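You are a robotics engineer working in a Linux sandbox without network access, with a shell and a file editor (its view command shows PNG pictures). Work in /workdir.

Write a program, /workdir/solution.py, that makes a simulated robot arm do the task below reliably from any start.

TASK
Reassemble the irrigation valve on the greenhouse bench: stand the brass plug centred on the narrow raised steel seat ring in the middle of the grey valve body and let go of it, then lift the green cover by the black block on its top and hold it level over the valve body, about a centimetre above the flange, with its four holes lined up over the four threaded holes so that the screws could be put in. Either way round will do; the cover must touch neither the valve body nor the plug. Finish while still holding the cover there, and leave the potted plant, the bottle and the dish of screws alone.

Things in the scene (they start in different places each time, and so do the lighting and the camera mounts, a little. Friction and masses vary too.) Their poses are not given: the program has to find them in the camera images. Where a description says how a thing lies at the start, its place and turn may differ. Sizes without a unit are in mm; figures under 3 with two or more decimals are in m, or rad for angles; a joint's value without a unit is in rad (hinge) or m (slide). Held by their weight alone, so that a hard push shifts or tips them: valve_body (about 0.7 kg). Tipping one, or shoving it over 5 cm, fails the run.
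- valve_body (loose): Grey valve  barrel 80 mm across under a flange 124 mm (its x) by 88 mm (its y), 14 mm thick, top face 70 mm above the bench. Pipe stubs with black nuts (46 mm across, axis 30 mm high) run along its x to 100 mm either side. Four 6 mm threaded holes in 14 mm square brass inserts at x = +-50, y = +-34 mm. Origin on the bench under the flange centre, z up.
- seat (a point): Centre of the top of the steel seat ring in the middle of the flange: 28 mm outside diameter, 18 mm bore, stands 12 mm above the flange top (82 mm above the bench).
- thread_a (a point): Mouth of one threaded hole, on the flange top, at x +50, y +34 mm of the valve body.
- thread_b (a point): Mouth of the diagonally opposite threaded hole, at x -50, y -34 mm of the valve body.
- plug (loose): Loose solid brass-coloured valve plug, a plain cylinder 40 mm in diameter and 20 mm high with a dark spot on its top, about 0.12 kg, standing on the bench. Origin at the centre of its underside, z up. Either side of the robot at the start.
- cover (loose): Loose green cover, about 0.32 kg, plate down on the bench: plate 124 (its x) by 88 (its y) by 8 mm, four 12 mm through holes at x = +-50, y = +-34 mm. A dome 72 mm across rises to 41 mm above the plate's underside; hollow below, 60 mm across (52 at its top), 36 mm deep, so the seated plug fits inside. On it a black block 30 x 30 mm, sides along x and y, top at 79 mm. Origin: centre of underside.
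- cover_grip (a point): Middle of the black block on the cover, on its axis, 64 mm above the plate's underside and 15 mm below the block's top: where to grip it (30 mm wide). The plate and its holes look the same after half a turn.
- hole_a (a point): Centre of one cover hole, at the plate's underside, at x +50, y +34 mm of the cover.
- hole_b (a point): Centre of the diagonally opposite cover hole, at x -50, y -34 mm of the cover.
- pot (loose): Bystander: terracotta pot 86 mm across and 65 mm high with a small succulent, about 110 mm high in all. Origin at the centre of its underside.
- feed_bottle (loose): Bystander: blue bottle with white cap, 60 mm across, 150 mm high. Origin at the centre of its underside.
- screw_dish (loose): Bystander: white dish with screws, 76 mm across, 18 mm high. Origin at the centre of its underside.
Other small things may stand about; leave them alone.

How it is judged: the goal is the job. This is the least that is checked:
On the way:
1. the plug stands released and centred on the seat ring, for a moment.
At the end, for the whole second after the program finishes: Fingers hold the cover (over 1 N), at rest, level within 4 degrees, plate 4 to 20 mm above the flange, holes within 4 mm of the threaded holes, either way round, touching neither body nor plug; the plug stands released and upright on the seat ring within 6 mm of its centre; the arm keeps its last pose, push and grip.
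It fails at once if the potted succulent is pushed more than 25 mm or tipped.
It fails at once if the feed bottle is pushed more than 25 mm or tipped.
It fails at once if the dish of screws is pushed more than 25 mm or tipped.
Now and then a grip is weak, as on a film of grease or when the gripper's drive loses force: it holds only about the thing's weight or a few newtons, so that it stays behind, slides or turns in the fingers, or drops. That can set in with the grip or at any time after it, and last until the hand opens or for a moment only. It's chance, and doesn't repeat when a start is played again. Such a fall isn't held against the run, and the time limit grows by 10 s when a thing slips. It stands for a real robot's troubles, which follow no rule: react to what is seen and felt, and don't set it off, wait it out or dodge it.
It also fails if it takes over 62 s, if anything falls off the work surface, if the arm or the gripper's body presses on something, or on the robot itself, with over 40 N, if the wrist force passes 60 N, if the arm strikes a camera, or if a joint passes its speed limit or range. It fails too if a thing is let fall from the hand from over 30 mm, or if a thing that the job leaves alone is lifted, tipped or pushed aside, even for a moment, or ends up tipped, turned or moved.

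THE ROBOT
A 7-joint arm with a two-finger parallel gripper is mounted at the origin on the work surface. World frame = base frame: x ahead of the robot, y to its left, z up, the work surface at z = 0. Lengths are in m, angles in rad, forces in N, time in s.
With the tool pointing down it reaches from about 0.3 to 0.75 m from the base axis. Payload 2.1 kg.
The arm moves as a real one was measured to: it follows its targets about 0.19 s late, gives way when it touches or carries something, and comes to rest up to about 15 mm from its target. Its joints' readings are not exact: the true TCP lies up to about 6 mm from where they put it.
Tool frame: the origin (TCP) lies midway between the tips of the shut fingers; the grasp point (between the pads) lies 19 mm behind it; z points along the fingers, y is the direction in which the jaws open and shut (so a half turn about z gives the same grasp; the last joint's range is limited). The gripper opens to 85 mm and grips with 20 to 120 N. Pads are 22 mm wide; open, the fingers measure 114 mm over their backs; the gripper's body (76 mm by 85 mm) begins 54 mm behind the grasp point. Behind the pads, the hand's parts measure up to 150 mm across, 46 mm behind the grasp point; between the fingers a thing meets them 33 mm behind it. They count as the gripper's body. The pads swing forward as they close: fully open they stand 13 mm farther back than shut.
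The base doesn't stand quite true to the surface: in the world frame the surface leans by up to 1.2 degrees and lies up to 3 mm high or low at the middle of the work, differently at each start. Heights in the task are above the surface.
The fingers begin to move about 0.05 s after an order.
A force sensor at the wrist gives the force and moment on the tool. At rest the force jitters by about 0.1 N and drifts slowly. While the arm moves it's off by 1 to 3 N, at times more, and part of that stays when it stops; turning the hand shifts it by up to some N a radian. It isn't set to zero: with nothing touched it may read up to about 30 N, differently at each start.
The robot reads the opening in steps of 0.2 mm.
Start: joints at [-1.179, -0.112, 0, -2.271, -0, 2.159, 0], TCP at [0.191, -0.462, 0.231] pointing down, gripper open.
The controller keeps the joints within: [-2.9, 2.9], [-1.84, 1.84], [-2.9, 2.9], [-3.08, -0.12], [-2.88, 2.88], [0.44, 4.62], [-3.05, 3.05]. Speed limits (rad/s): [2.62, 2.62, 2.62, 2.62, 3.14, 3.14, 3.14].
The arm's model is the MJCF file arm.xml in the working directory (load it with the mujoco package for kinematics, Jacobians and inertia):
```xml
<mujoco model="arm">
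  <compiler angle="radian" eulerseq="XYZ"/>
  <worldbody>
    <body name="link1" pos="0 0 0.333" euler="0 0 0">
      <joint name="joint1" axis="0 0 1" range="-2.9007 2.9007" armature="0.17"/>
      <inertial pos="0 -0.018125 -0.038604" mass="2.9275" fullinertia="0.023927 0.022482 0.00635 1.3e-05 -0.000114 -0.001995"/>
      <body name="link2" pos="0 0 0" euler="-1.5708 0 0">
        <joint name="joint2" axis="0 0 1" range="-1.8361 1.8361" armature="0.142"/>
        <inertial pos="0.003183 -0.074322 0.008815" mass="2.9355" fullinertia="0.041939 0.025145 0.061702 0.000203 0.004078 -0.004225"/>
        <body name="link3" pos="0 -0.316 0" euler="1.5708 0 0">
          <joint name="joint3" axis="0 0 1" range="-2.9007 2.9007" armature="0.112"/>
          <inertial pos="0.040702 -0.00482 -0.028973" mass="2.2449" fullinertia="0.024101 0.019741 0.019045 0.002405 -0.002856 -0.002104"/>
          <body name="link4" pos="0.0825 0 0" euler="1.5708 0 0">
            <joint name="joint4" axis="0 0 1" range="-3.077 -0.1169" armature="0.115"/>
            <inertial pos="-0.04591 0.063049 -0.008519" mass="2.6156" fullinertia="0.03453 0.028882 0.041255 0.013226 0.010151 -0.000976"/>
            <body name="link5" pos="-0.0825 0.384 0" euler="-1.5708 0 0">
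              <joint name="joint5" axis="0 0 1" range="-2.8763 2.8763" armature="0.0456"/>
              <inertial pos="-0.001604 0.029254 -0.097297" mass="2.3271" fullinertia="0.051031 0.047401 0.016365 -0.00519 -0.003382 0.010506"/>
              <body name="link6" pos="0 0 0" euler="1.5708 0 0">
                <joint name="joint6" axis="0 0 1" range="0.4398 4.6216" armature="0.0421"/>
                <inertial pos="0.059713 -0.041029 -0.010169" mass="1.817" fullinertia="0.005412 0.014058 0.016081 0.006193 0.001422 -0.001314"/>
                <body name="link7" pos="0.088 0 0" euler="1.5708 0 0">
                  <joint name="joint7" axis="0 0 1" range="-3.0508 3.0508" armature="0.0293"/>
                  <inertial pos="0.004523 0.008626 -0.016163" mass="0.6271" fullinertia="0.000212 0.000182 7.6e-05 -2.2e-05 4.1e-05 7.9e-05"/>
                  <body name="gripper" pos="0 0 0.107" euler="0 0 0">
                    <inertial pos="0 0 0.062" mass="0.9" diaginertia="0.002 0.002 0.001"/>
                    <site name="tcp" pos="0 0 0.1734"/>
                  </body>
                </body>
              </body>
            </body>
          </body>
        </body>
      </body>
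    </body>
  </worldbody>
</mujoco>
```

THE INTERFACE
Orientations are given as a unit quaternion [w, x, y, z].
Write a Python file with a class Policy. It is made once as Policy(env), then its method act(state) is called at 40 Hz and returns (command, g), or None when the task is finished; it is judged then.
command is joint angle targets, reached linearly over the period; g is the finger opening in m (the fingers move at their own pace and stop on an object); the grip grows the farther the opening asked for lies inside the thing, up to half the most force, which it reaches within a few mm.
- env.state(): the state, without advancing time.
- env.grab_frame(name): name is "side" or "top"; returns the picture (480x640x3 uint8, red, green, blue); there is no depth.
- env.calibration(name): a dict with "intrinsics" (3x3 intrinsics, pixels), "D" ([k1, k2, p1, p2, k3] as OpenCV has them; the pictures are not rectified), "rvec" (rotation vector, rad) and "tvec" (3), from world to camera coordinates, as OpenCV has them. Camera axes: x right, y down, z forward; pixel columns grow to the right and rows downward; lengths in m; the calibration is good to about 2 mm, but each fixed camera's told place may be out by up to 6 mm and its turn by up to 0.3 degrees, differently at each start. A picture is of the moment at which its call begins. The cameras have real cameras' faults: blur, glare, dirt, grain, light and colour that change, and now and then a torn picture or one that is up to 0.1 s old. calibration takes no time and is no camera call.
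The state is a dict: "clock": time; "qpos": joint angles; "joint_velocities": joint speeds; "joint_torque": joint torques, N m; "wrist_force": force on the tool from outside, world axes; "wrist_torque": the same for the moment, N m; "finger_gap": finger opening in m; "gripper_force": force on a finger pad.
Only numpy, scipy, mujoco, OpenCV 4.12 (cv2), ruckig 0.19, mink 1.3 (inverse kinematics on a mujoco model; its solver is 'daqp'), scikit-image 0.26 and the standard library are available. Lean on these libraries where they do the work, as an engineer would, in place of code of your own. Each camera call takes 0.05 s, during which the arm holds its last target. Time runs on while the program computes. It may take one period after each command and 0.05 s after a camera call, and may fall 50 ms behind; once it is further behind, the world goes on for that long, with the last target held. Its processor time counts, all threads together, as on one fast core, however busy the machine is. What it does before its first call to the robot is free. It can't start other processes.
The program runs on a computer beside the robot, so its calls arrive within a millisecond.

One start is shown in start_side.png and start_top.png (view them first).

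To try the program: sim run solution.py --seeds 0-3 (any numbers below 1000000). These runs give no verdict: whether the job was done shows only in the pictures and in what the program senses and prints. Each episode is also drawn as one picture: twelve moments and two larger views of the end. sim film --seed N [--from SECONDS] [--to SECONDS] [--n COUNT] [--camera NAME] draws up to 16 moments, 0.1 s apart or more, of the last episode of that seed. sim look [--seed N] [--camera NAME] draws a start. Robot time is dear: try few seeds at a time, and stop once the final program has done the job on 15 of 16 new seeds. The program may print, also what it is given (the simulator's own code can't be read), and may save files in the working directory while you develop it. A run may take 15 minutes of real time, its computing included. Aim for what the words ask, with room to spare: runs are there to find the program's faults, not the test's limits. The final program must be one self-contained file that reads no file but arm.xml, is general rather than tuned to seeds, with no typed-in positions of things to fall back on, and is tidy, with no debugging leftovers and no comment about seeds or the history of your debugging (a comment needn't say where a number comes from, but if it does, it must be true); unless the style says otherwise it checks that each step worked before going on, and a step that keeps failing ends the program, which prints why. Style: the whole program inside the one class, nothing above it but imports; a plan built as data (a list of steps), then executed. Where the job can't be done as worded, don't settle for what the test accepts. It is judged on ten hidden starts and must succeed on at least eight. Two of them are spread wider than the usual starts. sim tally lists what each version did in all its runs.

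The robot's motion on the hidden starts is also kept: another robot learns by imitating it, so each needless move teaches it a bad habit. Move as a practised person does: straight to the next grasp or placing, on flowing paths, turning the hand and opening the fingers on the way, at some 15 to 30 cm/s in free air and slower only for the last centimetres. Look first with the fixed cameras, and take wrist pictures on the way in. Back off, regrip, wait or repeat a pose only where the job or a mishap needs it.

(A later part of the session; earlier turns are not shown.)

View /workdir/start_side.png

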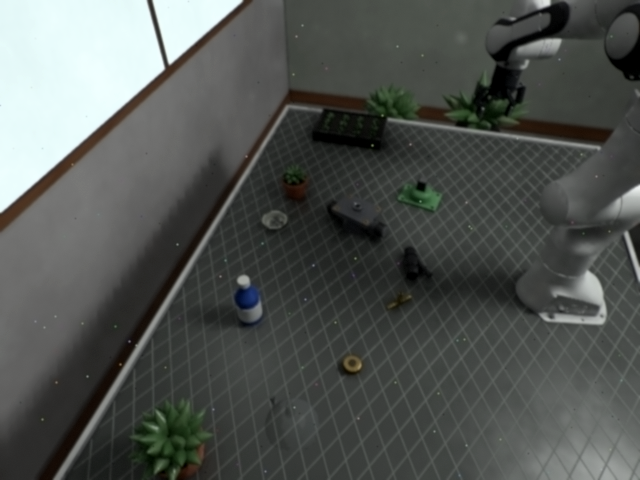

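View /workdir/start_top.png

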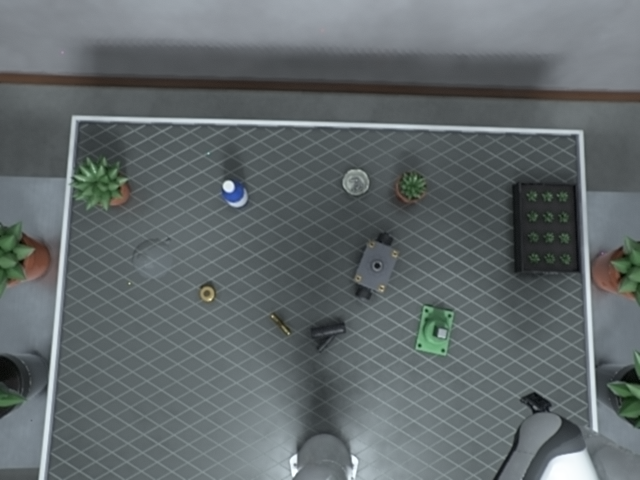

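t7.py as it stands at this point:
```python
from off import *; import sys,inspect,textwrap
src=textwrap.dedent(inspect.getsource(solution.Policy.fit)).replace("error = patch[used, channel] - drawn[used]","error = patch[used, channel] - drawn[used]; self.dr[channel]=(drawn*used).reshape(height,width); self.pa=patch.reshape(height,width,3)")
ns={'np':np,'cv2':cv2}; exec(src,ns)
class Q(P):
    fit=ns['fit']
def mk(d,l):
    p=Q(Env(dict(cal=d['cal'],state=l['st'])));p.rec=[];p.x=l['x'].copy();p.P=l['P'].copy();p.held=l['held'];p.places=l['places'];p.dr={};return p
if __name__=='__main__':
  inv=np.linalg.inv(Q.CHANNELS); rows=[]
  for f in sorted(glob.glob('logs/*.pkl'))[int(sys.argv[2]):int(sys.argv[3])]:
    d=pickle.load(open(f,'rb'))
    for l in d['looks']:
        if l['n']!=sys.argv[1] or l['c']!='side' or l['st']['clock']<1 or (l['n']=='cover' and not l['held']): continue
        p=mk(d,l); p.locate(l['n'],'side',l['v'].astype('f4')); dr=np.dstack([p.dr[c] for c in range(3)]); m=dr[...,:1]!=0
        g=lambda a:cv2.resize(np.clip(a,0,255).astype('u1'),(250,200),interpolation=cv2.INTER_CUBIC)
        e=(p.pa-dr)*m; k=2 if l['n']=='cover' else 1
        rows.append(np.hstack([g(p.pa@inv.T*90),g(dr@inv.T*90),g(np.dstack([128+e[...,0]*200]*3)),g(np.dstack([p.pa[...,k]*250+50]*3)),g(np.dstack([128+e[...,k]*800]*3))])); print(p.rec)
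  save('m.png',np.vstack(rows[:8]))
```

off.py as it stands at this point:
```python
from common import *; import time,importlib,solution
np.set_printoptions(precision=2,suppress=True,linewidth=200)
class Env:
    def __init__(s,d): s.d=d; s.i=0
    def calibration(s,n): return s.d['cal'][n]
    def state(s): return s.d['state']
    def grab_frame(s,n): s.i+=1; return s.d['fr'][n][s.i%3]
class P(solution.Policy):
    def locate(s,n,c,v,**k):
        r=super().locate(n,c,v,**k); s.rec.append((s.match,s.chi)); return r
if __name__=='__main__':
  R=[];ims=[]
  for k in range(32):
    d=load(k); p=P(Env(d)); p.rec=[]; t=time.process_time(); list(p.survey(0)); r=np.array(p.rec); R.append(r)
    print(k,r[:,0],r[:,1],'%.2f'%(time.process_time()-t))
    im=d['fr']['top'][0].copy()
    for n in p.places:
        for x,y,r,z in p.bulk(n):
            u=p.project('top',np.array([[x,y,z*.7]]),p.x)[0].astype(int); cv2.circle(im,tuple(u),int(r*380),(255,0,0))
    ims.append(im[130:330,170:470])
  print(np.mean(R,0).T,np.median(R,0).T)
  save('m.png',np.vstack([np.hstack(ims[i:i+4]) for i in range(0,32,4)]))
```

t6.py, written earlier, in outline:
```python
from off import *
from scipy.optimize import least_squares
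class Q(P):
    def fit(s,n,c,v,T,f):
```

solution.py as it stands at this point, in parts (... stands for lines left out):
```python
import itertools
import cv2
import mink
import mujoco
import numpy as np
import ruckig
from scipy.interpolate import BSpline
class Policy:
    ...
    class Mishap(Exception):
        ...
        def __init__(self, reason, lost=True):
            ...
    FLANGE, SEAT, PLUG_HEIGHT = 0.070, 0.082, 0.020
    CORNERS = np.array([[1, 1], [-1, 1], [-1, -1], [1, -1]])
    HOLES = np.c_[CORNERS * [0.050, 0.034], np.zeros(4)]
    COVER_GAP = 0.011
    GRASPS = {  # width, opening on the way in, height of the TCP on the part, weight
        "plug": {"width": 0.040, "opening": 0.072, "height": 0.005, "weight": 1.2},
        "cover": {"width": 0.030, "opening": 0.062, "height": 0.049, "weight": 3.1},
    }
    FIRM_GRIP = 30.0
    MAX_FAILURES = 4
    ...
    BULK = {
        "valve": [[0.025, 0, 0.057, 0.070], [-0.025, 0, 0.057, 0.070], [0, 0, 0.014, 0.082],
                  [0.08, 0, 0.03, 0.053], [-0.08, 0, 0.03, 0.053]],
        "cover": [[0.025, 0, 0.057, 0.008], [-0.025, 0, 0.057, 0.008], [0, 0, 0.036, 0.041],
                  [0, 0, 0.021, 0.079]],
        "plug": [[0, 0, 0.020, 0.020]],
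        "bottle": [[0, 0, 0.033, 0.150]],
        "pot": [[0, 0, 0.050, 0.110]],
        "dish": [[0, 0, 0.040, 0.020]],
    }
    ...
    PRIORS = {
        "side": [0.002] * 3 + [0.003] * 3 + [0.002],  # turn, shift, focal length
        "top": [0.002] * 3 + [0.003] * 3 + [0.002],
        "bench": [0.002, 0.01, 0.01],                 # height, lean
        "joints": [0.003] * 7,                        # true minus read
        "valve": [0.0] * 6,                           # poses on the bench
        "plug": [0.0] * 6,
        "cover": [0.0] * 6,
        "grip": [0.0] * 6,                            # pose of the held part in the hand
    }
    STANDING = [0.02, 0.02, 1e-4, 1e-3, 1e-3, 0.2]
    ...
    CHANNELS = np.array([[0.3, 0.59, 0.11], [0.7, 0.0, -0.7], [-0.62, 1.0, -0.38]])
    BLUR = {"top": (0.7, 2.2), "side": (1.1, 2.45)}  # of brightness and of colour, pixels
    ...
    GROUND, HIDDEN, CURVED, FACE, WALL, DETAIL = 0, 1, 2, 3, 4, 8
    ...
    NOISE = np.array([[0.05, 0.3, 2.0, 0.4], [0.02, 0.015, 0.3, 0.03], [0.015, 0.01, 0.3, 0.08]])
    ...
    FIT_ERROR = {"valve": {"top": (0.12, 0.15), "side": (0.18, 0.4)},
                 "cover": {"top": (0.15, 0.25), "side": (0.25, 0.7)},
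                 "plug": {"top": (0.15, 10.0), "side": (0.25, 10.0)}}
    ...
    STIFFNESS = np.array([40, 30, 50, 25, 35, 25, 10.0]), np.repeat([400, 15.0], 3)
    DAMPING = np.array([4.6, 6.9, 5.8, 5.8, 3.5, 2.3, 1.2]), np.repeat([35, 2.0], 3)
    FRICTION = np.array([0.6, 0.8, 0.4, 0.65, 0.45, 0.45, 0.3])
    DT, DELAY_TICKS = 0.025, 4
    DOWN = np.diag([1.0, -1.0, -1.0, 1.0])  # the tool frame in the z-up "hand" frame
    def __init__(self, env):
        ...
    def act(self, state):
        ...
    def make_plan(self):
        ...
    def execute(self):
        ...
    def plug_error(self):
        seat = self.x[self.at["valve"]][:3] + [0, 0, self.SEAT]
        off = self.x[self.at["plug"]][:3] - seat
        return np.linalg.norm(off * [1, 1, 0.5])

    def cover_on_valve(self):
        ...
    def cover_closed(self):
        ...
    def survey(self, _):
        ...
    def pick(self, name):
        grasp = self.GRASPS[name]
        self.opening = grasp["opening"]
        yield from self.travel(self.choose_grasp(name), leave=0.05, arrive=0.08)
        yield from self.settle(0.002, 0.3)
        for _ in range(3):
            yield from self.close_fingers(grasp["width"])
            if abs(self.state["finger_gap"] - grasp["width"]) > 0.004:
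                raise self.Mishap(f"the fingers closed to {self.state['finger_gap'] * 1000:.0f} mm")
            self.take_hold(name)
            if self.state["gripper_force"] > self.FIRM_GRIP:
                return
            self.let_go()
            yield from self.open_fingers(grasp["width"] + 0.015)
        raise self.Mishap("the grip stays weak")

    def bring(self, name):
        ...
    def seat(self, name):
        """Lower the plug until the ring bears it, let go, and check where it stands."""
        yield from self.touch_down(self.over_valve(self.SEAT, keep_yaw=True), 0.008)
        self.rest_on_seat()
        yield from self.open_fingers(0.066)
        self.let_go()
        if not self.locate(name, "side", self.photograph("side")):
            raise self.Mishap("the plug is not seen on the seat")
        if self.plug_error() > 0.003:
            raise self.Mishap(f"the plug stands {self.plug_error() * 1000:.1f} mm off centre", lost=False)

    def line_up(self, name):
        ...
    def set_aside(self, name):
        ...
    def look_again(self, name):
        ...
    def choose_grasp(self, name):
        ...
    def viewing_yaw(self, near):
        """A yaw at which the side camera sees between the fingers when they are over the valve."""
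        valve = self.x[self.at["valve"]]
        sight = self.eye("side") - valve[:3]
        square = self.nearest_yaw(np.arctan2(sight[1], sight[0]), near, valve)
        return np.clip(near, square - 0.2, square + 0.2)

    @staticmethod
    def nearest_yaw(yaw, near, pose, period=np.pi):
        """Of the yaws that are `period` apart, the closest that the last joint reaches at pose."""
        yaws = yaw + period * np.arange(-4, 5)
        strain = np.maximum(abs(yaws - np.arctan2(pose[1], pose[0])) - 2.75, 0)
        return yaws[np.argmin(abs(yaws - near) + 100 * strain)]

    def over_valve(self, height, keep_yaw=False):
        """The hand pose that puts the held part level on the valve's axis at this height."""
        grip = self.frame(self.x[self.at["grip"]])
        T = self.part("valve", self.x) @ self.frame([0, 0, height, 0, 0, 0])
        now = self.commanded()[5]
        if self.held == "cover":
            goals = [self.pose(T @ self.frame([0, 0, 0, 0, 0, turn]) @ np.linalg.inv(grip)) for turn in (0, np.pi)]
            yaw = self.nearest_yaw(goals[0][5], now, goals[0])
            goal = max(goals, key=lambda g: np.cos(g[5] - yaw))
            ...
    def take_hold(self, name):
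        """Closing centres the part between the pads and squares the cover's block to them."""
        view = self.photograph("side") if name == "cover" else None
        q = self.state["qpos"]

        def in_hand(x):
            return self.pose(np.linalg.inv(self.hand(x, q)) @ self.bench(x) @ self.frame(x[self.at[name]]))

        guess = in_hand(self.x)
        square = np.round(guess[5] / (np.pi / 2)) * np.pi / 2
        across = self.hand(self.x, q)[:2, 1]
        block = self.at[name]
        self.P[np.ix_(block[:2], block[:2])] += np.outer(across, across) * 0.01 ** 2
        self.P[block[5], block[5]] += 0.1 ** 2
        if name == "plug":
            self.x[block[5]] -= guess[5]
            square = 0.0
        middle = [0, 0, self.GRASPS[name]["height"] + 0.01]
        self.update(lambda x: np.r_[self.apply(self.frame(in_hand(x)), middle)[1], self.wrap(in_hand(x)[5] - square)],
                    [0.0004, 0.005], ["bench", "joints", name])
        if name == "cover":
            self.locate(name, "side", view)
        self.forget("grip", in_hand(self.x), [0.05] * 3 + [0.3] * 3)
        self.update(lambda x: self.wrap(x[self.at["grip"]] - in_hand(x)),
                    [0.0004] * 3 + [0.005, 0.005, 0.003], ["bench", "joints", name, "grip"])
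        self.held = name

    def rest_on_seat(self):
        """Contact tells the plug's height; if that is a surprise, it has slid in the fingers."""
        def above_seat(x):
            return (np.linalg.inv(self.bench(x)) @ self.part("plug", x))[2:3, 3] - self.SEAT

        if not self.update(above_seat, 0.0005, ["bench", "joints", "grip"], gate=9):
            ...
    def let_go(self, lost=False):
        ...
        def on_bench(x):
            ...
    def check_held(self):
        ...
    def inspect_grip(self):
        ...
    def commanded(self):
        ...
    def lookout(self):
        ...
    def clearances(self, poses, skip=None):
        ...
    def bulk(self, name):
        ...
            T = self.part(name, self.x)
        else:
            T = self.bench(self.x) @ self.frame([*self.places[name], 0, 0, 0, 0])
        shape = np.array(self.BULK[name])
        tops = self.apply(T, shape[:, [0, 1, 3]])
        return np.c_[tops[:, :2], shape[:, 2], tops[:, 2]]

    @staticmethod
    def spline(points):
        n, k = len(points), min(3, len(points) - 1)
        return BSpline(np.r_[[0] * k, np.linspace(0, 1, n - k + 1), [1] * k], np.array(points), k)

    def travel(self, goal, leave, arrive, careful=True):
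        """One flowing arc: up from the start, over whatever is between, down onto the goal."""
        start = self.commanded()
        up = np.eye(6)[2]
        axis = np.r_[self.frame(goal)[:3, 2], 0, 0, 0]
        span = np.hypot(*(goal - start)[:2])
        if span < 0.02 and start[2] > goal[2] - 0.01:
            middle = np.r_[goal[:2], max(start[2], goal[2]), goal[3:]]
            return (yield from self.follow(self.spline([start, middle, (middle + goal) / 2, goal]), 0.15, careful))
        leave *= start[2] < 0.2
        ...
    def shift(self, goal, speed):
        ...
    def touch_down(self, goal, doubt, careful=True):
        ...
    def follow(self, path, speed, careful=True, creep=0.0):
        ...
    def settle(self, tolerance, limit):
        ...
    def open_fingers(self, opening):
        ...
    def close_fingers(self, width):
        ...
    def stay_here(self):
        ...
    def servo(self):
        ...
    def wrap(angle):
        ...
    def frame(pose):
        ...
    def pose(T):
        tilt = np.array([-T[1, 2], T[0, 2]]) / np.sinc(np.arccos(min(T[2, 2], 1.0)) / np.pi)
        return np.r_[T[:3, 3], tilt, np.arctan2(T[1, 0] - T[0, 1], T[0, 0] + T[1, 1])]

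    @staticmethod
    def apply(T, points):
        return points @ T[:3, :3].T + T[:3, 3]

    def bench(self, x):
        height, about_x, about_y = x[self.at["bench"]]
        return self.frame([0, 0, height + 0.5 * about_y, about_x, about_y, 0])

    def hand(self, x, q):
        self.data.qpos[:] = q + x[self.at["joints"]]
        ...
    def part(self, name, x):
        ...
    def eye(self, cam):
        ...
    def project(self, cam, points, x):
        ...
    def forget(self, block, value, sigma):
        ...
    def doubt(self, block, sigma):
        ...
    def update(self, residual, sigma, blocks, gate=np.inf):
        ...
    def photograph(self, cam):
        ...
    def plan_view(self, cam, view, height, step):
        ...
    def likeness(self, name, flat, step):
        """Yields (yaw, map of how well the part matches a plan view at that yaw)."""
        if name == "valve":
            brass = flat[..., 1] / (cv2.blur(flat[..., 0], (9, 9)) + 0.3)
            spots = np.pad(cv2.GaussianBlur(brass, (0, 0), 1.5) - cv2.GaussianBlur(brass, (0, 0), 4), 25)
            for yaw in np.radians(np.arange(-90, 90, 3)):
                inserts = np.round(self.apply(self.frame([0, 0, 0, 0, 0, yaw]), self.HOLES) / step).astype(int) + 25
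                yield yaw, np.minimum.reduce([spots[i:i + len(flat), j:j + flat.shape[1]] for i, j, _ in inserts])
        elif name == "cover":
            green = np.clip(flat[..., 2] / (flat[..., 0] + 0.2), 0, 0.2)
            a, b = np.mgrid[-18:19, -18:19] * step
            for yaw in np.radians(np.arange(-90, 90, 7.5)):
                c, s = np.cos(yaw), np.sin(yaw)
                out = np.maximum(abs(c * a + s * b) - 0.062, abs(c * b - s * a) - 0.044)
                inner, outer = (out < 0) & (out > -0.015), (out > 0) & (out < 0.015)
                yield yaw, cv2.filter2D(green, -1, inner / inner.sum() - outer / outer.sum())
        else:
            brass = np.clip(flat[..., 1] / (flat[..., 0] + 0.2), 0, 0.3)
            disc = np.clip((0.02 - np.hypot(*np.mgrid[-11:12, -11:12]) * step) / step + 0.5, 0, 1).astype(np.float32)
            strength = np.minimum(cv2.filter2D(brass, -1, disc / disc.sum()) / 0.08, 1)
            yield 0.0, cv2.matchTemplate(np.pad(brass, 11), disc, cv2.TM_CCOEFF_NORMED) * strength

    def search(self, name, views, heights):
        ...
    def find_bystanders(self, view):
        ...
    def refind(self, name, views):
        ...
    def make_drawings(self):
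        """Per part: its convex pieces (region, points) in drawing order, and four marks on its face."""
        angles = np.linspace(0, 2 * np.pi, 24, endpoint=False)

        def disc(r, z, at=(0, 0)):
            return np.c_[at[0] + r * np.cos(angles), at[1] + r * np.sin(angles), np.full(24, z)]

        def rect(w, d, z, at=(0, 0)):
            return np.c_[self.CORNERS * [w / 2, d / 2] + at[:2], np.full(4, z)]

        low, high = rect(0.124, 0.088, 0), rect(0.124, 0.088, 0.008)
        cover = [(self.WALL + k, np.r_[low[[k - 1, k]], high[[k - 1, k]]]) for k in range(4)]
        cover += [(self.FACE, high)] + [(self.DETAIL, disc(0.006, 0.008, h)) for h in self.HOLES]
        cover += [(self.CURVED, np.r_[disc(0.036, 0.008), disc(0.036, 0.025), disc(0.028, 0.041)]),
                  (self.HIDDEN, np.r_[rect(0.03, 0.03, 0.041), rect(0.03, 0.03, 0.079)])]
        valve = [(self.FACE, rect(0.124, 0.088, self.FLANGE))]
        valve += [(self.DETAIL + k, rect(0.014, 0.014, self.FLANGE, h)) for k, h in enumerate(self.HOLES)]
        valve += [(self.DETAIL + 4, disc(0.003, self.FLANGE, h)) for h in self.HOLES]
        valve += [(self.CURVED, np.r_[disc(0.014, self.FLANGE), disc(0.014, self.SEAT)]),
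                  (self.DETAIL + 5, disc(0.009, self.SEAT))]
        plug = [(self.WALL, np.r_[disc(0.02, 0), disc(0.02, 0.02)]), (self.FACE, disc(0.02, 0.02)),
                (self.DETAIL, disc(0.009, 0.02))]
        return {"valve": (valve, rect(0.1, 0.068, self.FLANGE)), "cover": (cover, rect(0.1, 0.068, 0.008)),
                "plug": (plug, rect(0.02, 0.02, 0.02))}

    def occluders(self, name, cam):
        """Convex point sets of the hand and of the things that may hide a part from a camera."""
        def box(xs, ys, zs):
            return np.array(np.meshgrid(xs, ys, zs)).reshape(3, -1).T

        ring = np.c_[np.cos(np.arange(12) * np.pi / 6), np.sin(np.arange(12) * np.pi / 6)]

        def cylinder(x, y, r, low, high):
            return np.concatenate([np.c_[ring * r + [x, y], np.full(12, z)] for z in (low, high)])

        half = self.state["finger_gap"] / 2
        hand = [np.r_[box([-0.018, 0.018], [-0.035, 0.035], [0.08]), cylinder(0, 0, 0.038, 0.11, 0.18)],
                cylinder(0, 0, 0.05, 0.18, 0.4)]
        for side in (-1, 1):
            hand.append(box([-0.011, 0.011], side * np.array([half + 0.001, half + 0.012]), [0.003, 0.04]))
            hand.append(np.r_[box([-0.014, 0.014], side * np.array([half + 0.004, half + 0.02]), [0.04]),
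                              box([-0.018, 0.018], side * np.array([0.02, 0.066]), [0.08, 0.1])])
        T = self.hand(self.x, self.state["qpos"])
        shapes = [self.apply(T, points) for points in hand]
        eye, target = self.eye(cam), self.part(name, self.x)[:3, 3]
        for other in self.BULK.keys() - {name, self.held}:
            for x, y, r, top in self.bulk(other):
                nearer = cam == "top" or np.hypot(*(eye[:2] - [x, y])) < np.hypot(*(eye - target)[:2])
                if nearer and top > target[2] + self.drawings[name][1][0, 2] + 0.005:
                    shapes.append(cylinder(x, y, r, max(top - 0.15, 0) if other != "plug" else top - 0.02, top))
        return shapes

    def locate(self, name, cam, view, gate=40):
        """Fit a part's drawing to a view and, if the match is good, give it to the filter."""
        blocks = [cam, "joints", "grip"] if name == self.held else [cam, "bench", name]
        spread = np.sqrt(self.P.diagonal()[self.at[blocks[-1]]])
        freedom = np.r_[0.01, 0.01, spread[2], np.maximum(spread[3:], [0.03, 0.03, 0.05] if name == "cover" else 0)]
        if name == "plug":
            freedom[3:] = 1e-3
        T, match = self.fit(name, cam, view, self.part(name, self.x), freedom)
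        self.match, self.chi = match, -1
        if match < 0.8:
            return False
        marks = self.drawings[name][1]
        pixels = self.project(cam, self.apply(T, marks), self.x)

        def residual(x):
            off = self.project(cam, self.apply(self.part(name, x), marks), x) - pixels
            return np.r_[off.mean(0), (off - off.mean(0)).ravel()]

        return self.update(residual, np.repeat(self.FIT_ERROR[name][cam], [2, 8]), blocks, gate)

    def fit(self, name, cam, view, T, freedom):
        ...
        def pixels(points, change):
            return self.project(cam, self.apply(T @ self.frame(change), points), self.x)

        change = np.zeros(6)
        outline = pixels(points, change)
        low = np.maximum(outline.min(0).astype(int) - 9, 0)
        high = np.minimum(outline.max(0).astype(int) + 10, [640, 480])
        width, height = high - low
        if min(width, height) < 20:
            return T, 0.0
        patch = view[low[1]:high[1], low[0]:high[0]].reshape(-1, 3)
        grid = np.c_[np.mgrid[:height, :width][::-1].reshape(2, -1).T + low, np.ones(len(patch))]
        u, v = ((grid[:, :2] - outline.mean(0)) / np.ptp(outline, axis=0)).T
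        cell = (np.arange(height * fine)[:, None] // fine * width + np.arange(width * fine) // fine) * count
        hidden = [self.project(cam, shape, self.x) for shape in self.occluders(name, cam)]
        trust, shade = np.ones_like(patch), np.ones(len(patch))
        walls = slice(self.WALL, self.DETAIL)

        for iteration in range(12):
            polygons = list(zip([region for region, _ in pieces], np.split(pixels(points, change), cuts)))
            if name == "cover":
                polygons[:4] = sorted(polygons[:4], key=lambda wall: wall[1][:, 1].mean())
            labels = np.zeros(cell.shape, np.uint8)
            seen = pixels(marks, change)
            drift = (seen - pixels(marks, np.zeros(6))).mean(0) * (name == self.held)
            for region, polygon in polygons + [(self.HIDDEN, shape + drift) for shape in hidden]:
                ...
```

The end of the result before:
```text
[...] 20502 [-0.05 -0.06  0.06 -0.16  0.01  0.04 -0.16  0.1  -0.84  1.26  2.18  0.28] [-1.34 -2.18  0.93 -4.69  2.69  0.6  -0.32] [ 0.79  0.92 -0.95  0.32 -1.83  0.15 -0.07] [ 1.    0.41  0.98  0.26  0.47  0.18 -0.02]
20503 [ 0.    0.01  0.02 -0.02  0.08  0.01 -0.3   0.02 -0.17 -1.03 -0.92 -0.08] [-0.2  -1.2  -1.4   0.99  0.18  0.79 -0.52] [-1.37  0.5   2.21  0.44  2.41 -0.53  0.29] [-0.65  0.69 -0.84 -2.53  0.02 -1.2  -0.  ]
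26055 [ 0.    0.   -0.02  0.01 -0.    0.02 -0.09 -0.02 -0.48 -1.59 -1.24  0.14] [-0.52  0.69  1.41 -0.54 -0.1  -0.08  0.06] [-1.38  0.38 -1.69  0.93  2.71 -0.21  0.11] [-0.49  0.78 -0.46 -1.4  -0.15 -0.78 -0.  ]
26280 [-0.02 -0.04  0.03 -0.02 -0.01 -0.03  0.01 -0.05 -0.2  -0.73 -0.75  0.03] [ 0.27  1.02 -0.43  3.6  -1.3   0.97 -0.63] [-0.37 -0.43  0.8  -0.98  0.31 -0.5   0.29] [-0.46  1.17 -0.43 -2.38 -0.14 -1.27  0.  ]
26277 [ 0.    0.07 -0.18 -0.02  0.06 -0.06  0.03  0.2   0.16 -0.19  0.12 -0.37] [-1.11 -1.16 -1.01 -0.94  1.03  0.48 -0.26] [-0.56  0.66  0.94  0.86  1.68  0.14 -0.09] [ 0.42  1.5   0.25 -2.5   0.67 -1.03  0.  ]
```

```bash
cd /workdir; cat > t11.py <<'E'
from t7 import *
DATA=[]
for f in sorted(glob.glob('logs/*.pkl')):
    d=pickle.load(open(f,'rb'))
    if 'plug' not in d['truth'] or d['truth']['plug'][1]<.97: continue
    L=[l for l in d['looks'] if l['n']=='plug' and l['st']['clock']>1]; C=[l for l in d['looks'] if l['n']=='cover' and l['st']['clock']>1]
    if len(L)==2: DATA.append((dict(cal=d['cal'],truth=d['truth']),L,C[0]))
def ev(name,mod=lambda p:0,show=False):
  E=[]
  for d,L,C in DATA:
    tr=d['truth']['plug'][0]; e=[]
    for l in L+[C]:
        p=mk(d,l); mod(p); T=p.part('valve',p.x)@p.frame(tr)
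        if l is L[0]: T[:3,3]+=(p.hand(p.x,l['st']['qpos'])-p.hand(p.x,L[1]['st']['qpos']))[:3,3]
        T2,m=p.fit('plug','side',l['v'].astype('f4'),p.part('plug',p.x),np.array([.01,.01,.001,.001,.001,.001])); c=np.array([[0,0,.02]])
        e+=list((p.project('side',p.apply(T2,c),p.x)-p.project('side',p.apply(T,c),p.x))[0]) if m>.9 and (l is not C or p.x[p.at['cover']][1]<0) else [np.nan]*2
    E.append(e)
  E=np.array(E)
  if show: print(E)
  print(name,'mean',np.nanmean(E,0),'sd',np.nanstd(E,0))
if __name__=='__main__':
  ev('base',show=True)
  ev('noshade',lambda p:setattr(p,'SP',1e3),True)
  ev('sh4',lambda p:setattr(p,'SH',4))
  def nz(k,v):
    def f(p): p.NOISE=p.NOISE.copy(); p.NOISE[k]=v
    return f
  ev('lum only',nz((slice(1,3),0),1),True); ev('chroma only',nz((0,0),2),True); ev('bg chroma',nz((1,1),.1)); ev('bg lum',nz((0,1),1))
  ev('blur',lambda p:setattr(p,'BLUR',{'side':(1.1,2.1)}))
E
python t11.py
```

```text
[[-0.44  0.26 -0.39  0.12   nan   nan]
 [ 0.14 -0.28  0.24 -0.2    nan   nan]
 [-0.44 -0.35  0.25 -0.12  0.26  0.21]
 [ 0.35 -0.44  0.34 -0.46  0.42 -0.48]
 [-0.07 -0.14  0.01 -0.25  0.06  0.03]
 [ 0.3  -0.37  0.29 -0.52   nan   nan]
 [-0.3   0.4  -0.   -0.08   nan   nan]
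 [ 0.38 -0.57  0.27 -0.58  0.27 -0.37]]
base mean [-0.01 -0.19  0.13 -0.26  0.25 -0.15] sd [0.33 0.32 0.23 0.23 0.13 0.28]
[[-0.44  0.2  -0.35  0.13   nan   nan]
 [ 0.09 -0.51  0.31 -0.33   nan   nan]
 [-0.19 -1.04  0.22 -0.59  0.19  0.2 ]
 [ 0.34 -0.67  0.31 -0.58  0.36 -0.57]
 [-0.05 -0.17  0.08 -0.28  0.03 -0.1 ]
 [ 0.28 -0.5   0.29 -0.57   nan   nan]
 [-0.46  0.43 -0.04  0.04   nan   nan]
 [ 0.36 -0.59  0.26 -0.55  0.28 -0.41]]
noshade mean [-0.01 -0.35  0.14 -0.34  0.21 -0.22] sd [0.31 0.45 0.22 0.27 0.12 0.3 ]
sh4 mean [-0.03 -0.26  0.12 -0.31  0.26 -0.2 ] sd [0.32 0.4  0.23 0.24 0.12 0.29]
[[-0.42  0.31 -0.39  0.15   nan   nan]
 [ 0.23 -0.23  0.29 -0.12   nan   nan]
 [-0.11 -0.54  0.19 -0.1   0.18  0.27]
 [ 0.34 -0.42  0.35 -0.36  0.35 -0.41]
 [ 0.16 -0.28  0.1  -0.32 -0.06 -0.01]
 [ 0.23 -0.31  0.35 -0.39   nan   nan]
 [-0.28  0.45 -0.07  0.03   nan   nan]
 [ 0.38 -0.53  0.27 -0.41  0.33 -0.34]]
lum only mean [ 0.07 -0.2   0.14 -0.19  0.2  -0.12] sd [0.28 0.35 0.24 0.2  0.16 0.27]
[[-0.35 -0.68 -0.37 -0.06   nan   nan]
 [-0.05 -0.76  0.24 -0.98   nan   nan]
 [-0.28  0.39  0.28 -0.17  0.3   0.03]
 [ 0.39 -0.38  0.32 -0.8   0.46 -0.97]
 [-0.94  0.85 -0.13  0.06  0.08  0.1 ]
 [ 0.46 -0.9   0.34 -1.22   nan   nan]
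 [-0.22  0.1   0.07 -0.63   nan   nan]
 [ 0.27 -1.19  0.25 -1.44  0.25 -0.61]]
chroma only mean [-0.09 -0.32  0.13 -0.65  0.27 -0.36] sd [0.44 0.66 0.24 0.52 0.13 0.45]
bg chroma mean [ 0.03 -0.22  0.13 -0.25  0.24 -0.15] sd [0.3  0.34 0.23 0.21 0.14 0.31]
bg lum mean [ 0.02 -0.2   0.13 -0.31  0.27 -0.24] sd [0.31 0.31 0.23 0.2  0.13 0.27]
blur mean [-0.   -0.17  0.13 -0.24  0.26 -0.14] sd [0.32 0.33 0.23 0.23 0.13 0.27]
```

```bash
cd /workdir; cat > t12.py <<'E'
from t7 import *
inv=np.linalg.inv(Q.CHANNELS); rows=[]
for f in sorted(glob.glob('logs/*.pkl')):
    d=pickle.load(open(f,'rb')); out=[]; r=[]
    for l in d['looks'][:2]:
        us=[]
        for k,v in ((None,0),((slice(1,3),0),1),((0,0),2)):
            p=mk(d,l); p.NOISE=p.NOISE.copy(); 
            if k: p.NOISE[k]=v
            p.x=d['looks'][6]['x']; c=l['c']
            T2,m=p.fit('valve',c,l['v'].astype('f4'),p.part('valve',p.x),np.array([.01,.01,.001,.001,.001,.03])); us.append(p.project(c,p.apply(T2,p.drawings['valve'][1]),p.x).mean(0))
            if not k:
                dr=np.dstack([p.dr[c] for c in range(3)]); g=lambda a:cv2.resize(np.clip(a,0,255).astype('u1'),(190,190),interpolation=cv2.INTER_CUBIC); er=(p.pa-dr)*(dr[...,:1]!=0)
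                r+=[g(p.pa@inv.T*110),g(dr@inv.T*110),g(np.dstack([128+er[...,0]*300]*3)),g(np.dstack([128+er[...,1]*1200]*3))]
        out+=[us[1]-us[0],us[2]-us[0]]
    print(np.ravel(out), us[0], d['looks'][6]['x'][p.at['valve']][[0,1,5]]); rows.append(np.hstack(r))
save('m.png',np.vstack(rows))
E
python t12.py
```

View /workdir/m.png

```text
[ 0.02  0.05  0.03 -0.07 -0.03  0.33  0.09 -0.11] [379.01 222.12] [ 0.48 -0.08  0.28]
[ 0.01 -0.01  0.01 -0.01  0.01  0.23  0.01 -0.1 ] [343.2  272.95] [ 0.52  0.11 -0.22]
[ 0.01  0.01 -0.   -0.02 -0.03  0.1   0.   -0.08] [339.65 254.58] [0.53 0.04 0.08]
[ 0.    0.02 -0.01 -0.03 -0.11  0.26  0.07 -0.11] [332.99 227.91] [ 0.6  -0.04 -0.41]
[ 0.01  0.02  0.01 -0.04  0.08 -0.   -0.16 -0.08] [346.46 255.5 ] [ 0.5   0.05 -0.42]
[ 0.01  0.03 -0.   -0.01 -0.    0.13  0.07 -0.14] [347.18 244.15] [ 0.52 -0.01 -0.12]
[-0.04  0.03  0.1  -0.03 -0.03  0.05  0.01 -0.06] [352.11 272.81] [0.5  0.11 0.28]
[ 0.05  0.02 -0.03 -0.03 -0.14  0.08  0.04 -0.03] [326.25 220.55] [ 0.59 -0.02 -0.27]
```

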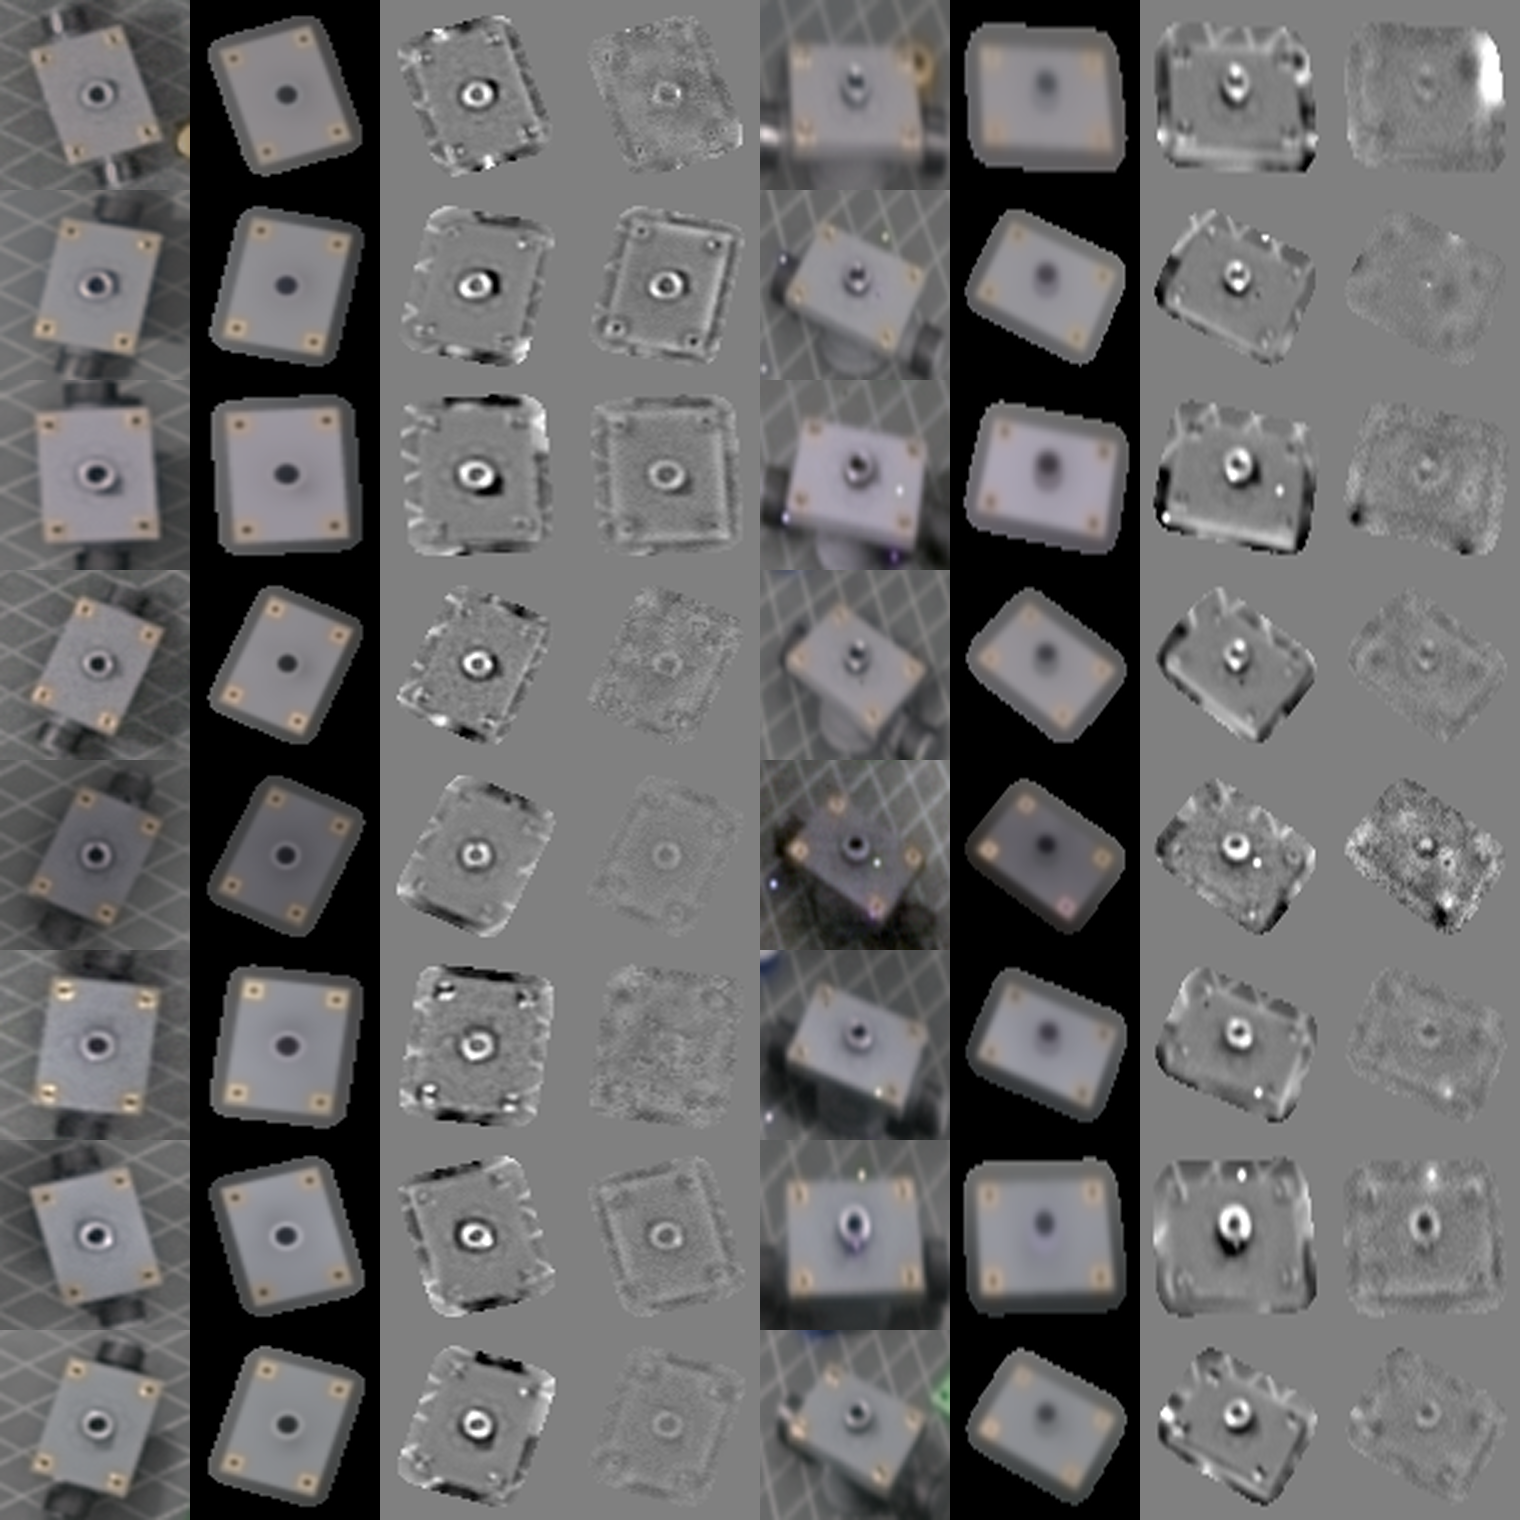

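```bash
cd /workdir; cat > t13.py <<'E'
from t7 import *
def reg(a,b,box):
    x,y,w,h=box; A=np.ascontiguousarray(a[y:y+h,x:x+w,0]).astype('f4');B=np.ascontiguousarray(b[y:y+h,x:x+w,0]).astype('f4')
    hp=lambda I:cv2.GaussianBlur(I,(0,0),1)-cv2.GaussianBlur(I,(0,0),4)
    return cv2.findTransformECC(hp(A),hp(B),np.eye(2,3,dtype='f4'),cv2.MOTION_TRANSLATION,(3,50,1e-5),None,1)[1][:,2]
for f in sorted(glob.glob('logs/*.pkl')):
    d=pickle.load(open(f,'rb')); S=[p for p in d['photos'] if p[0]=='side']
    print(f[-9:-4],[ (round(p[2]['clock']),reg(S[0][1],p[1],(110,330,160,140))) for p in S[1:]])
for k in range(6):
    d=load(k)
    for c,b in(('top',(60,110,500,100)),('side',(110,330,160,140))): print(c,np.ravel([reg(d['fr'][c][0],f,b) for f in d['fr'][c][1:]]))
E
python t13.py
```

```text
18461 [(5, array([ 0.  , -0.01], dtype=float32)), (7, array([ 0.  , -0.01], dtype=float32)), (10, array([ 0.04, -0.09], dtype=float32)), (12, array([-0.  , -0.01], dtype=float32)), (13, array([-0.  , -0.01], dtype=float32))]
20505 [(6, array([ 0.05, -0.13], dtype=float32)), (7, array([ 0.04, -0.11], dtype=float32)), (10, array([ 0.02, -0.1 ], dtype=float32)), (12, array([ 0.03, -0.11], dtype=float32)), (13, array([ 0.05, -0.1 ], dtype=float32))]
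20501 [(7, array([ 0.04, -0.11], dtype=float32)), (8, array([ 0.04, -0.12], dtype=float32)), (11, array([ 0.01, -0.01], dtype=float32)), (14, array([ 0.04, -0.09], dtype=float32)), (15, array([ 0.04, -0.1 ], dtype=float32))]
20502 [(8, array([ 0.01, -0.01], dtype=float32)), (10, array([ 0.01, -0.01], dtype=float32)), (13, array([ 0.01, -0.01], dtype=float32)), (15, array([ 0.01, -0.01], dtype=float32)), (16, array([ 0.01, -0.01], dtype=float32))]
20503 [(7, array([ 0.05, -0.1 ], dtype=float32)), (8, array([ 0.04, -0.11], dtype=float32)), (11, array([-0.01, -0.02], dtype=float32)), (13, array([ 0.03, -0.11], dtype=float32)), (15, array([ 0.02, -0.08], dtype=float32))]
26055 [(6, array([ 0.05, -0.07], dtype=float32)), (7, array([ 0.04, -0.09], dtype=float32)), (10, array([-0.01, -0.11], dtype=float32)), (13, array([ 0.05, -0.08], dtype=float32)), (15, array([ 0.05, -0.08], dtype=float32))]
26280 [(6, array([-0.01, -0.  ], dtype=float32)), (7, array([ 0.01, -0.01], dtype=float32)), (10, array([ 0.05, -0.06], dtype=float32)), (13, array([-0.03,  0.05], dtype=float32)), (14, array([-0.03,  0.02], dtype=float32))]
26277 [(7, array([ 0.06, -0.12], dtype=float32)), (8, array([ 0.04, -0.1 ], dtype=float32)), (11, array([ 0.02, -0.01], dtype=float32)), (14, array([ 0.03, -0.11], dtype=float32)), (15, array([ 0.06, -0.11], dtype=float32))]
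top [ 0.  0. -0. -0.  0. -0.]
side [-0.  0. -0.  0. -0. -0.]
top [ 0. -0.  0. -0.  0. -0.]
side [ 0.   -0.01  0.   -0.    0.   -0.  ]
top [ 0.   -0.01  0.01 -0.01  0.    0.  ]
side [ 0.  0. -0.  0.  0.  0.]
top [-0.   -0.01 -0.   -0.01 -0.   -0.  ]
side [-0.01 -0.01  0.   -0.05  0.    0.02]
top [0.   0.   0.   0.   0.01 0.  ]
side [-0.    0.   -0.01  0.    0.    0.  ]
top [ 0. -0.  0. -0.  0.  0.]
side [ 0.01  0.01 -0.02 -0.01 -0.01  0.  ]
```

```bash
cd /workdir; python - <<'E'
s=open('solution.py').read()
def rep(a,b):
    global s
    assert s.count(a)==1,(s.count(a),a); s=s.replace(a,b)
rep('''        low, high = rect(0.124, 0.088, 0), rect(0.124, 0.088, 0.008)
        cover = [(self.WALL + k, np.r_[low[[k - 1, k]], high[[k - 1, k]]]) for k in range(4)]
        cover += [(self.FACE, high)] + [(self.DETAIL, disc(0.006, 0.008, h)) for h in self.HOLES]
''','''        def plate(bottom, top):
            low, high = rect(0.124, 0.088, bottom), rect(0.124, 0.088, top)
            return [(self.WALL + k, np.r_[low[[k - 1, k]], high[[k - 1, k]]]) for k in range(4)] + [(self.FACE, high)]

        cover = plate(0, 0.008) + [(self.DETAIL, disc(0.006, 0.008, h)) for h in self.HOLES]
''')
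rep("valve = [(self.FACE, rect(0.124, 0.088, self.FLANGE))]","valve = plate(self.FLANGE - 0.014, self.FLANGE)")
rep('if name == "cover":\n                polygons[:4]','if name != "plug":\n                polygons[:4]')
rep('''    def locate(self''','''    def lookalikes(self, name):
        """Convex point sets of things of the part's own colour that may show behind it."""
        if name == "cover":
            x, y, r, top = self.bulk("pot")[0]
            return [self.prism(r, top - 0.05, top, (x, y))]
        if name == "valve":
            return [self.apply(self.part("plug", self.x), self.prism(0.022, 0, self.PLUG_HEIGHT))]
        valve = self.part("valve", self.x)
        return [self.apply(valve, self.prism(0.01, self.FLANGE, self.FLANGE, hole)) for hole in self.HOLES]

    def locate(self''')
rep('''        ring = np.c_[np.cos(np.arange(12) * np.pi / 6), np.sin(np.arange(12) * np.pi / 6)]

        def cylinder(x, y, r, low, high):
            return np.concatenate([np.c_[ring * r + [x, y], np.full(12, z)] for z in (low, high)])

''','')
rep("cylinder(0, 0, 0.038, 0.11, 0.18)","self.prism(0.038, 0.11, 0.18)")
rep("cylinder(0, 0, 0.05, 0.18, 0.4)","self.prism(0.05, 0.18, 0.4)")
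rep('''cylinder(x, y, r, max(top - 0.15, 0) if other != "plug" else top - 0.02, top)''','''self.prism(r, top - 0.02 if other == "plug" else 0, top, (x, y))''')
rep('''        angles = np.linspace(0, 2 * np.pi, 24, endpoint=False)

        def disc(r, z, at=(0, 0)):
            return np.c_[at[0] + r * np.cos(angles), at[1] + r * np.sin(angles), np.full(24, z)]

''','''        disc, prism = self.disc, self.prism

''')
rep('''    def bench(self, x):''','''    @staticmethod
    def disc(radius, z, at=(0, 0)):
        angles = np.linspace(0, 2 * np.pi, 24, endpoint=False)
        return np.c_[at[0] + radius * np.cos(angles), at[1] + radius * np.sin(angles), np.full(24, z)]

    @classmethod
    def prism(cls, radius, low, high, at=(0, 0)):
        return np.r_[cls.disc(radius, low, at), cls.disc(radius, high, at)]

    def bench(self, x):''')
rep("np.r_[disc(0.036, 0.008), disc(0.036, 0.025), disc(0.028, 0.041)]","np.r_[prism(0.036, 0.008, 0.025), disc(0.028, 0.041)]")
rep("np.r_[disc(0.014, self.FLANGE), disc(0.014, self.SEAT)]","prism(0.014, self.FLANGE, self.SEAT)")
rep("np.r_[disc(0.02, 0), disc(0.02, 0.02)]","prism(0.02, 0, 0.02)")
rep('''        trust, shade =''','''        behind = [(self.HIDDEN, self.project(cam, shape, self.x)) for shape in self.lookalikes(name)]
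        trust, shade =''')
rep("in polygons + [(self.HIDDEN","in behind + polygons + [(self.HIDDEN")
rep('''        yield from self.touch_down(self.over_valve(self.SEAT, keep_yaw=True), 0.008)
        self.rest_on_seat()
''','''        for _ in range(3):
            yield from self.touch_down(self.over_valve(self.SEAT, keep_yaw=True), 0.006)
            self.rest_on_seat()
            if self.plug_error() < 0.002:
                break
            yield from self.shift(self.commanded() + [0, 0, 0.005, 0, 0, 0], 0.05)
''')
rep('''        seat = self.x[self.at["valve"]][:3] + [0, 0, self.SEAT]
        off = self.x[self.at["plug"]][:3] - seat
        return np.linalg.norm(off * [1, 1, 0.5])
''','''        """How far the plug is from standing centred on the seat."""
        off = (np.linalg.inv(self.part("valve", self.x)) @ self.part("plug", self.x))[:3, 3] - [0, 0, self.SEAT]
        return np.hypot(*off[:2]) + max(abs(off[2]) - 0.004, 0)
''')
open('solution.py','w').write(s)
E
cat > rp.py <<'E'
from off import *
LOGS=[pickle.load(open(f,'rb')) for f in sorted(glob.glob('logs/*.pkl'))]
LOGS=[d for d in LOGS if 'cover' in d['truth']]
for d in LOGS: d.pop('looks'); d.pop('log')
class R(P):
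    def photograph(s,c):
        c0,v,st=s.d['photos'][s.ip]; assert c0==c; s.ip+=1; s.state=st; return v.astype('f4')
def replay(name,mod=lambda p:0,show=False):
  E=[];C=[]
  for d in LOGS:
    p=R(Env(dict(cal=d['cal'],state=d['photos'][0][2])));p.rec=[];p.d=d;p.ip=0;mod(p); list(p.survey(0)); e=[np.nan]*5
    rel=lambda n:p.pose(np.linalg.inv(p.part('valve',p.x))@p.part(n,p.x))
    try:
      for n,a,k,st,ip in d['ev'][:d['truth']['nev']]:
        p.state=st;p.ip=ip
        if n=='locate':
            p.ip-=1
            if p.held: p.inspect_grip()
            else:
                p.locate(*a,p.photograph(a[1]))
                if a[0]=='plug' and d['truth']['plug'][1]>.97: e[3:5]=(rel('plug')-d['truth']['plug'][0])[:2]*1e3
        else:
            if n=='rest_on_seat': e[0]=(rel('plug')[2]-.082)*1e3
            getattr(p,n)(*a,**k)
            if n=='rest_on_seat' and d['truth']['plug'][1]>.97: e[1:3]=(rel('plug')-d['truth']['plug'][0])[:2]*1e3
    except p.Mishap as m: print('mishap',m); continue
    r=rel('cover')-[0,0,.07,0,0,0]-d['truth']['cover']; e+=[*r[:3]*1e3,((r[5]+np.pi/2)%np.pi-np.pi/2)*57]; E.append(e); C.append([c for _,c in p.rec[:6]+p.rec[6:8]+p.rec[-3:]])
  E=np.array(E)
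  if show: print(E); print(np.array(C))
  print('%-14s'%name,'mean',np.nanmean(E,0),'rms',np.sqrt(np.nanmean(E**2,0)),'chi %.1f'%np.mean(np.sum(C,1)))
def pri(b,v):
    def f(p): i=p.at[b]; p.P[i,i]=np.square(v)
    return f
def both(*fs): return lambda p:[f(p) for f in fs]
if __name__=='__main__':
  replay('base',show=True)
  replay('joints5',pri('joints',[.005]*7)); replay('joints2',pri('joints',[.002]*7))
  replay('wrist',pri('joints',[.002,.002,.002,.003,.006,.006,.006]))
  c=[.003]*3+[.004]*3+[.004]; replay('camwide',both(pri('side',c),pri('top',c)))
  c=[.0015]*3+[.003]*3+[.0001]; replay('camtight',both(pri('side',c),pri('top',c)))
  def spot(p): p.drawings['plug'][0][2][1][:,2]+=.0008
  replay('spot',spot)
E
OMP_NUM_THREADS=1 python rp.py; OMP_NUM_THREADS=1 python -c "
from t6 import *
stats(verbose=False)"
```

```text
[[-0.62 -0.23  0.32  0.32 -0.52  0.11 -1.69 -0.57  0.49]
 [ 2.63 -0.84 -0.6  -0.17 -0.38  0.58 -1.08 -1.72  0.23]
 [-1.17  0.87 -0.77  0.01 -0.76 -0.39  1.78 -0.09 -0.4 ]
 [-1.55  0.68 -2.51  1.04 -1.81 -1.13  0.83  0.91 -0.14]
 [ 0.38  0.74 -0.82  0.94 -0.45  0.28  0.83  0.36 -0.23]
 [-0.43 -0.83 -1.88 -0.2  -2.18 -0.31 -0.44 -0.25  0.04]
 [-0.41  0.11  0.56  0.12 -0.47 -0.34  0.19 -0.24  0.25]
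 [-0.42  0.22 -3.21  0.7  -2.6  -0.81  0.56  2.05 -0.14]]
[[ 0.01  4.3   0.57  2.91  0.11  2.    4.07  0.89  1.63 11.48  1.22]
 [ 0.01  0.14  0.06  4.6   0.    3.36  0.9   0.09  1.27  3.44  0.53]
 [ 0.01  0.69  0.17  3.34  0.05  0.01  0.67  2.27  6.02  5.47  1.34]
 [ 0.01  2.37  0.56  4.58  0.34  1.55  3.36  0.51  2.72  1.07  0.53]
 [ 0.01  0.64  0.15  4.64  0.05  0.73  2.74  0.04  2.65  7.14  1.13]
 [ 0.03  0.82  0.06  1.04  0.02  1.95  1.64  0.22 19.62  2.99  2.24]
 [ 0.03  1.17  0.3   0.3   0.24  0.55  2.61  1.63  2.68  3.01  1.87]
 [ 0.01  1.62  0.28  1.25  0.21  2.56  2.63  0.38  1.64  5.71  1.44]]
base           mean [-0.2   0.09 -1.11  0.34 -1.15 -0.25  0.12  0.06  0.01] rms [1.21 0.64 1.66 0.57 1.42 0.58 1.07 1.04 0.28] chi 20.5
joints5        mean [-0.33  0.04 -1.15  0.31 -1.16 -0.31  0.26  0.1   0.05] rms [1.23 0.6  1.64 0.53 1.41 0.69 1.07 1.02 0.36] chi 19.1
joints2        mean [-0.07  0.11 -1.05  0.36 -1.11 -0.21  0.01 -0.02 -0.01] rms [1.25 0.69 1.69 0.61 1.42 0.48 1.14 1.08 0.25] chi 22.1
wrist          mean [-0.21  0.07 -1.11  0.33 -1.14 -0.24  0.12  0.05 -0.04] rms [1.22 0.64 1.64 0.56 1.4  0.54 1.03 0.98 0.37] chi 20.5
camwide        mean [-0.13  0.09 -1.1   0.36 -1.14 -0.25  0.12  0.01 -0.  ] rms [1.35 0.69 1.64 0.61 1.41 0.51 1.14 1.11 0.28] chi 17.3
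camtight       mean [-0.22  0.1  -1.13  0.35 -1.15 -0.25  0.18  0.12  0.03] rms [1.14 0.67 1.71 0.61 1.45 0.58 1.05 1.04 0.28] chi 22.0
spot           mean [-0.5  -0.08 -0.72  0.2  -0.74 -0.21  0.05  0.09  0.01] rms [1.34 0.6  1.45 0.45 1.08 0.56 1.08 1.07 0.29] chi 20.4
z [-1.4  -1.31 -1.05] [6.39 7.73 7.29] dz [0.   0.09 0.34] [0.   3.41 3.8 ]
e [-0.63 -0.53 -0.49] [2.8  2.93 2.92] de [0.   0.1  0.14] [0.   0.75 0.73]
interp z -0.2201511432707611 1.8292231213895274
interp e -0.09973258859150103 0.35507825967773216
affine % (valve top, side, cover top, side)
[[-0.03 -0.01  0.01 -0.03  0.1   0.04  0.04  0.11]
 [ 0.11  0.   -0.18  0.34  0.26  0.33  0.36  0.83]
 [ 0.01  0.02  0.06 -0.03  0.38  0.21  0.25  0.17]
 [ 0.05  0.05 -0.42  2.41  0.32  1.03  2.11  2.45]]
```

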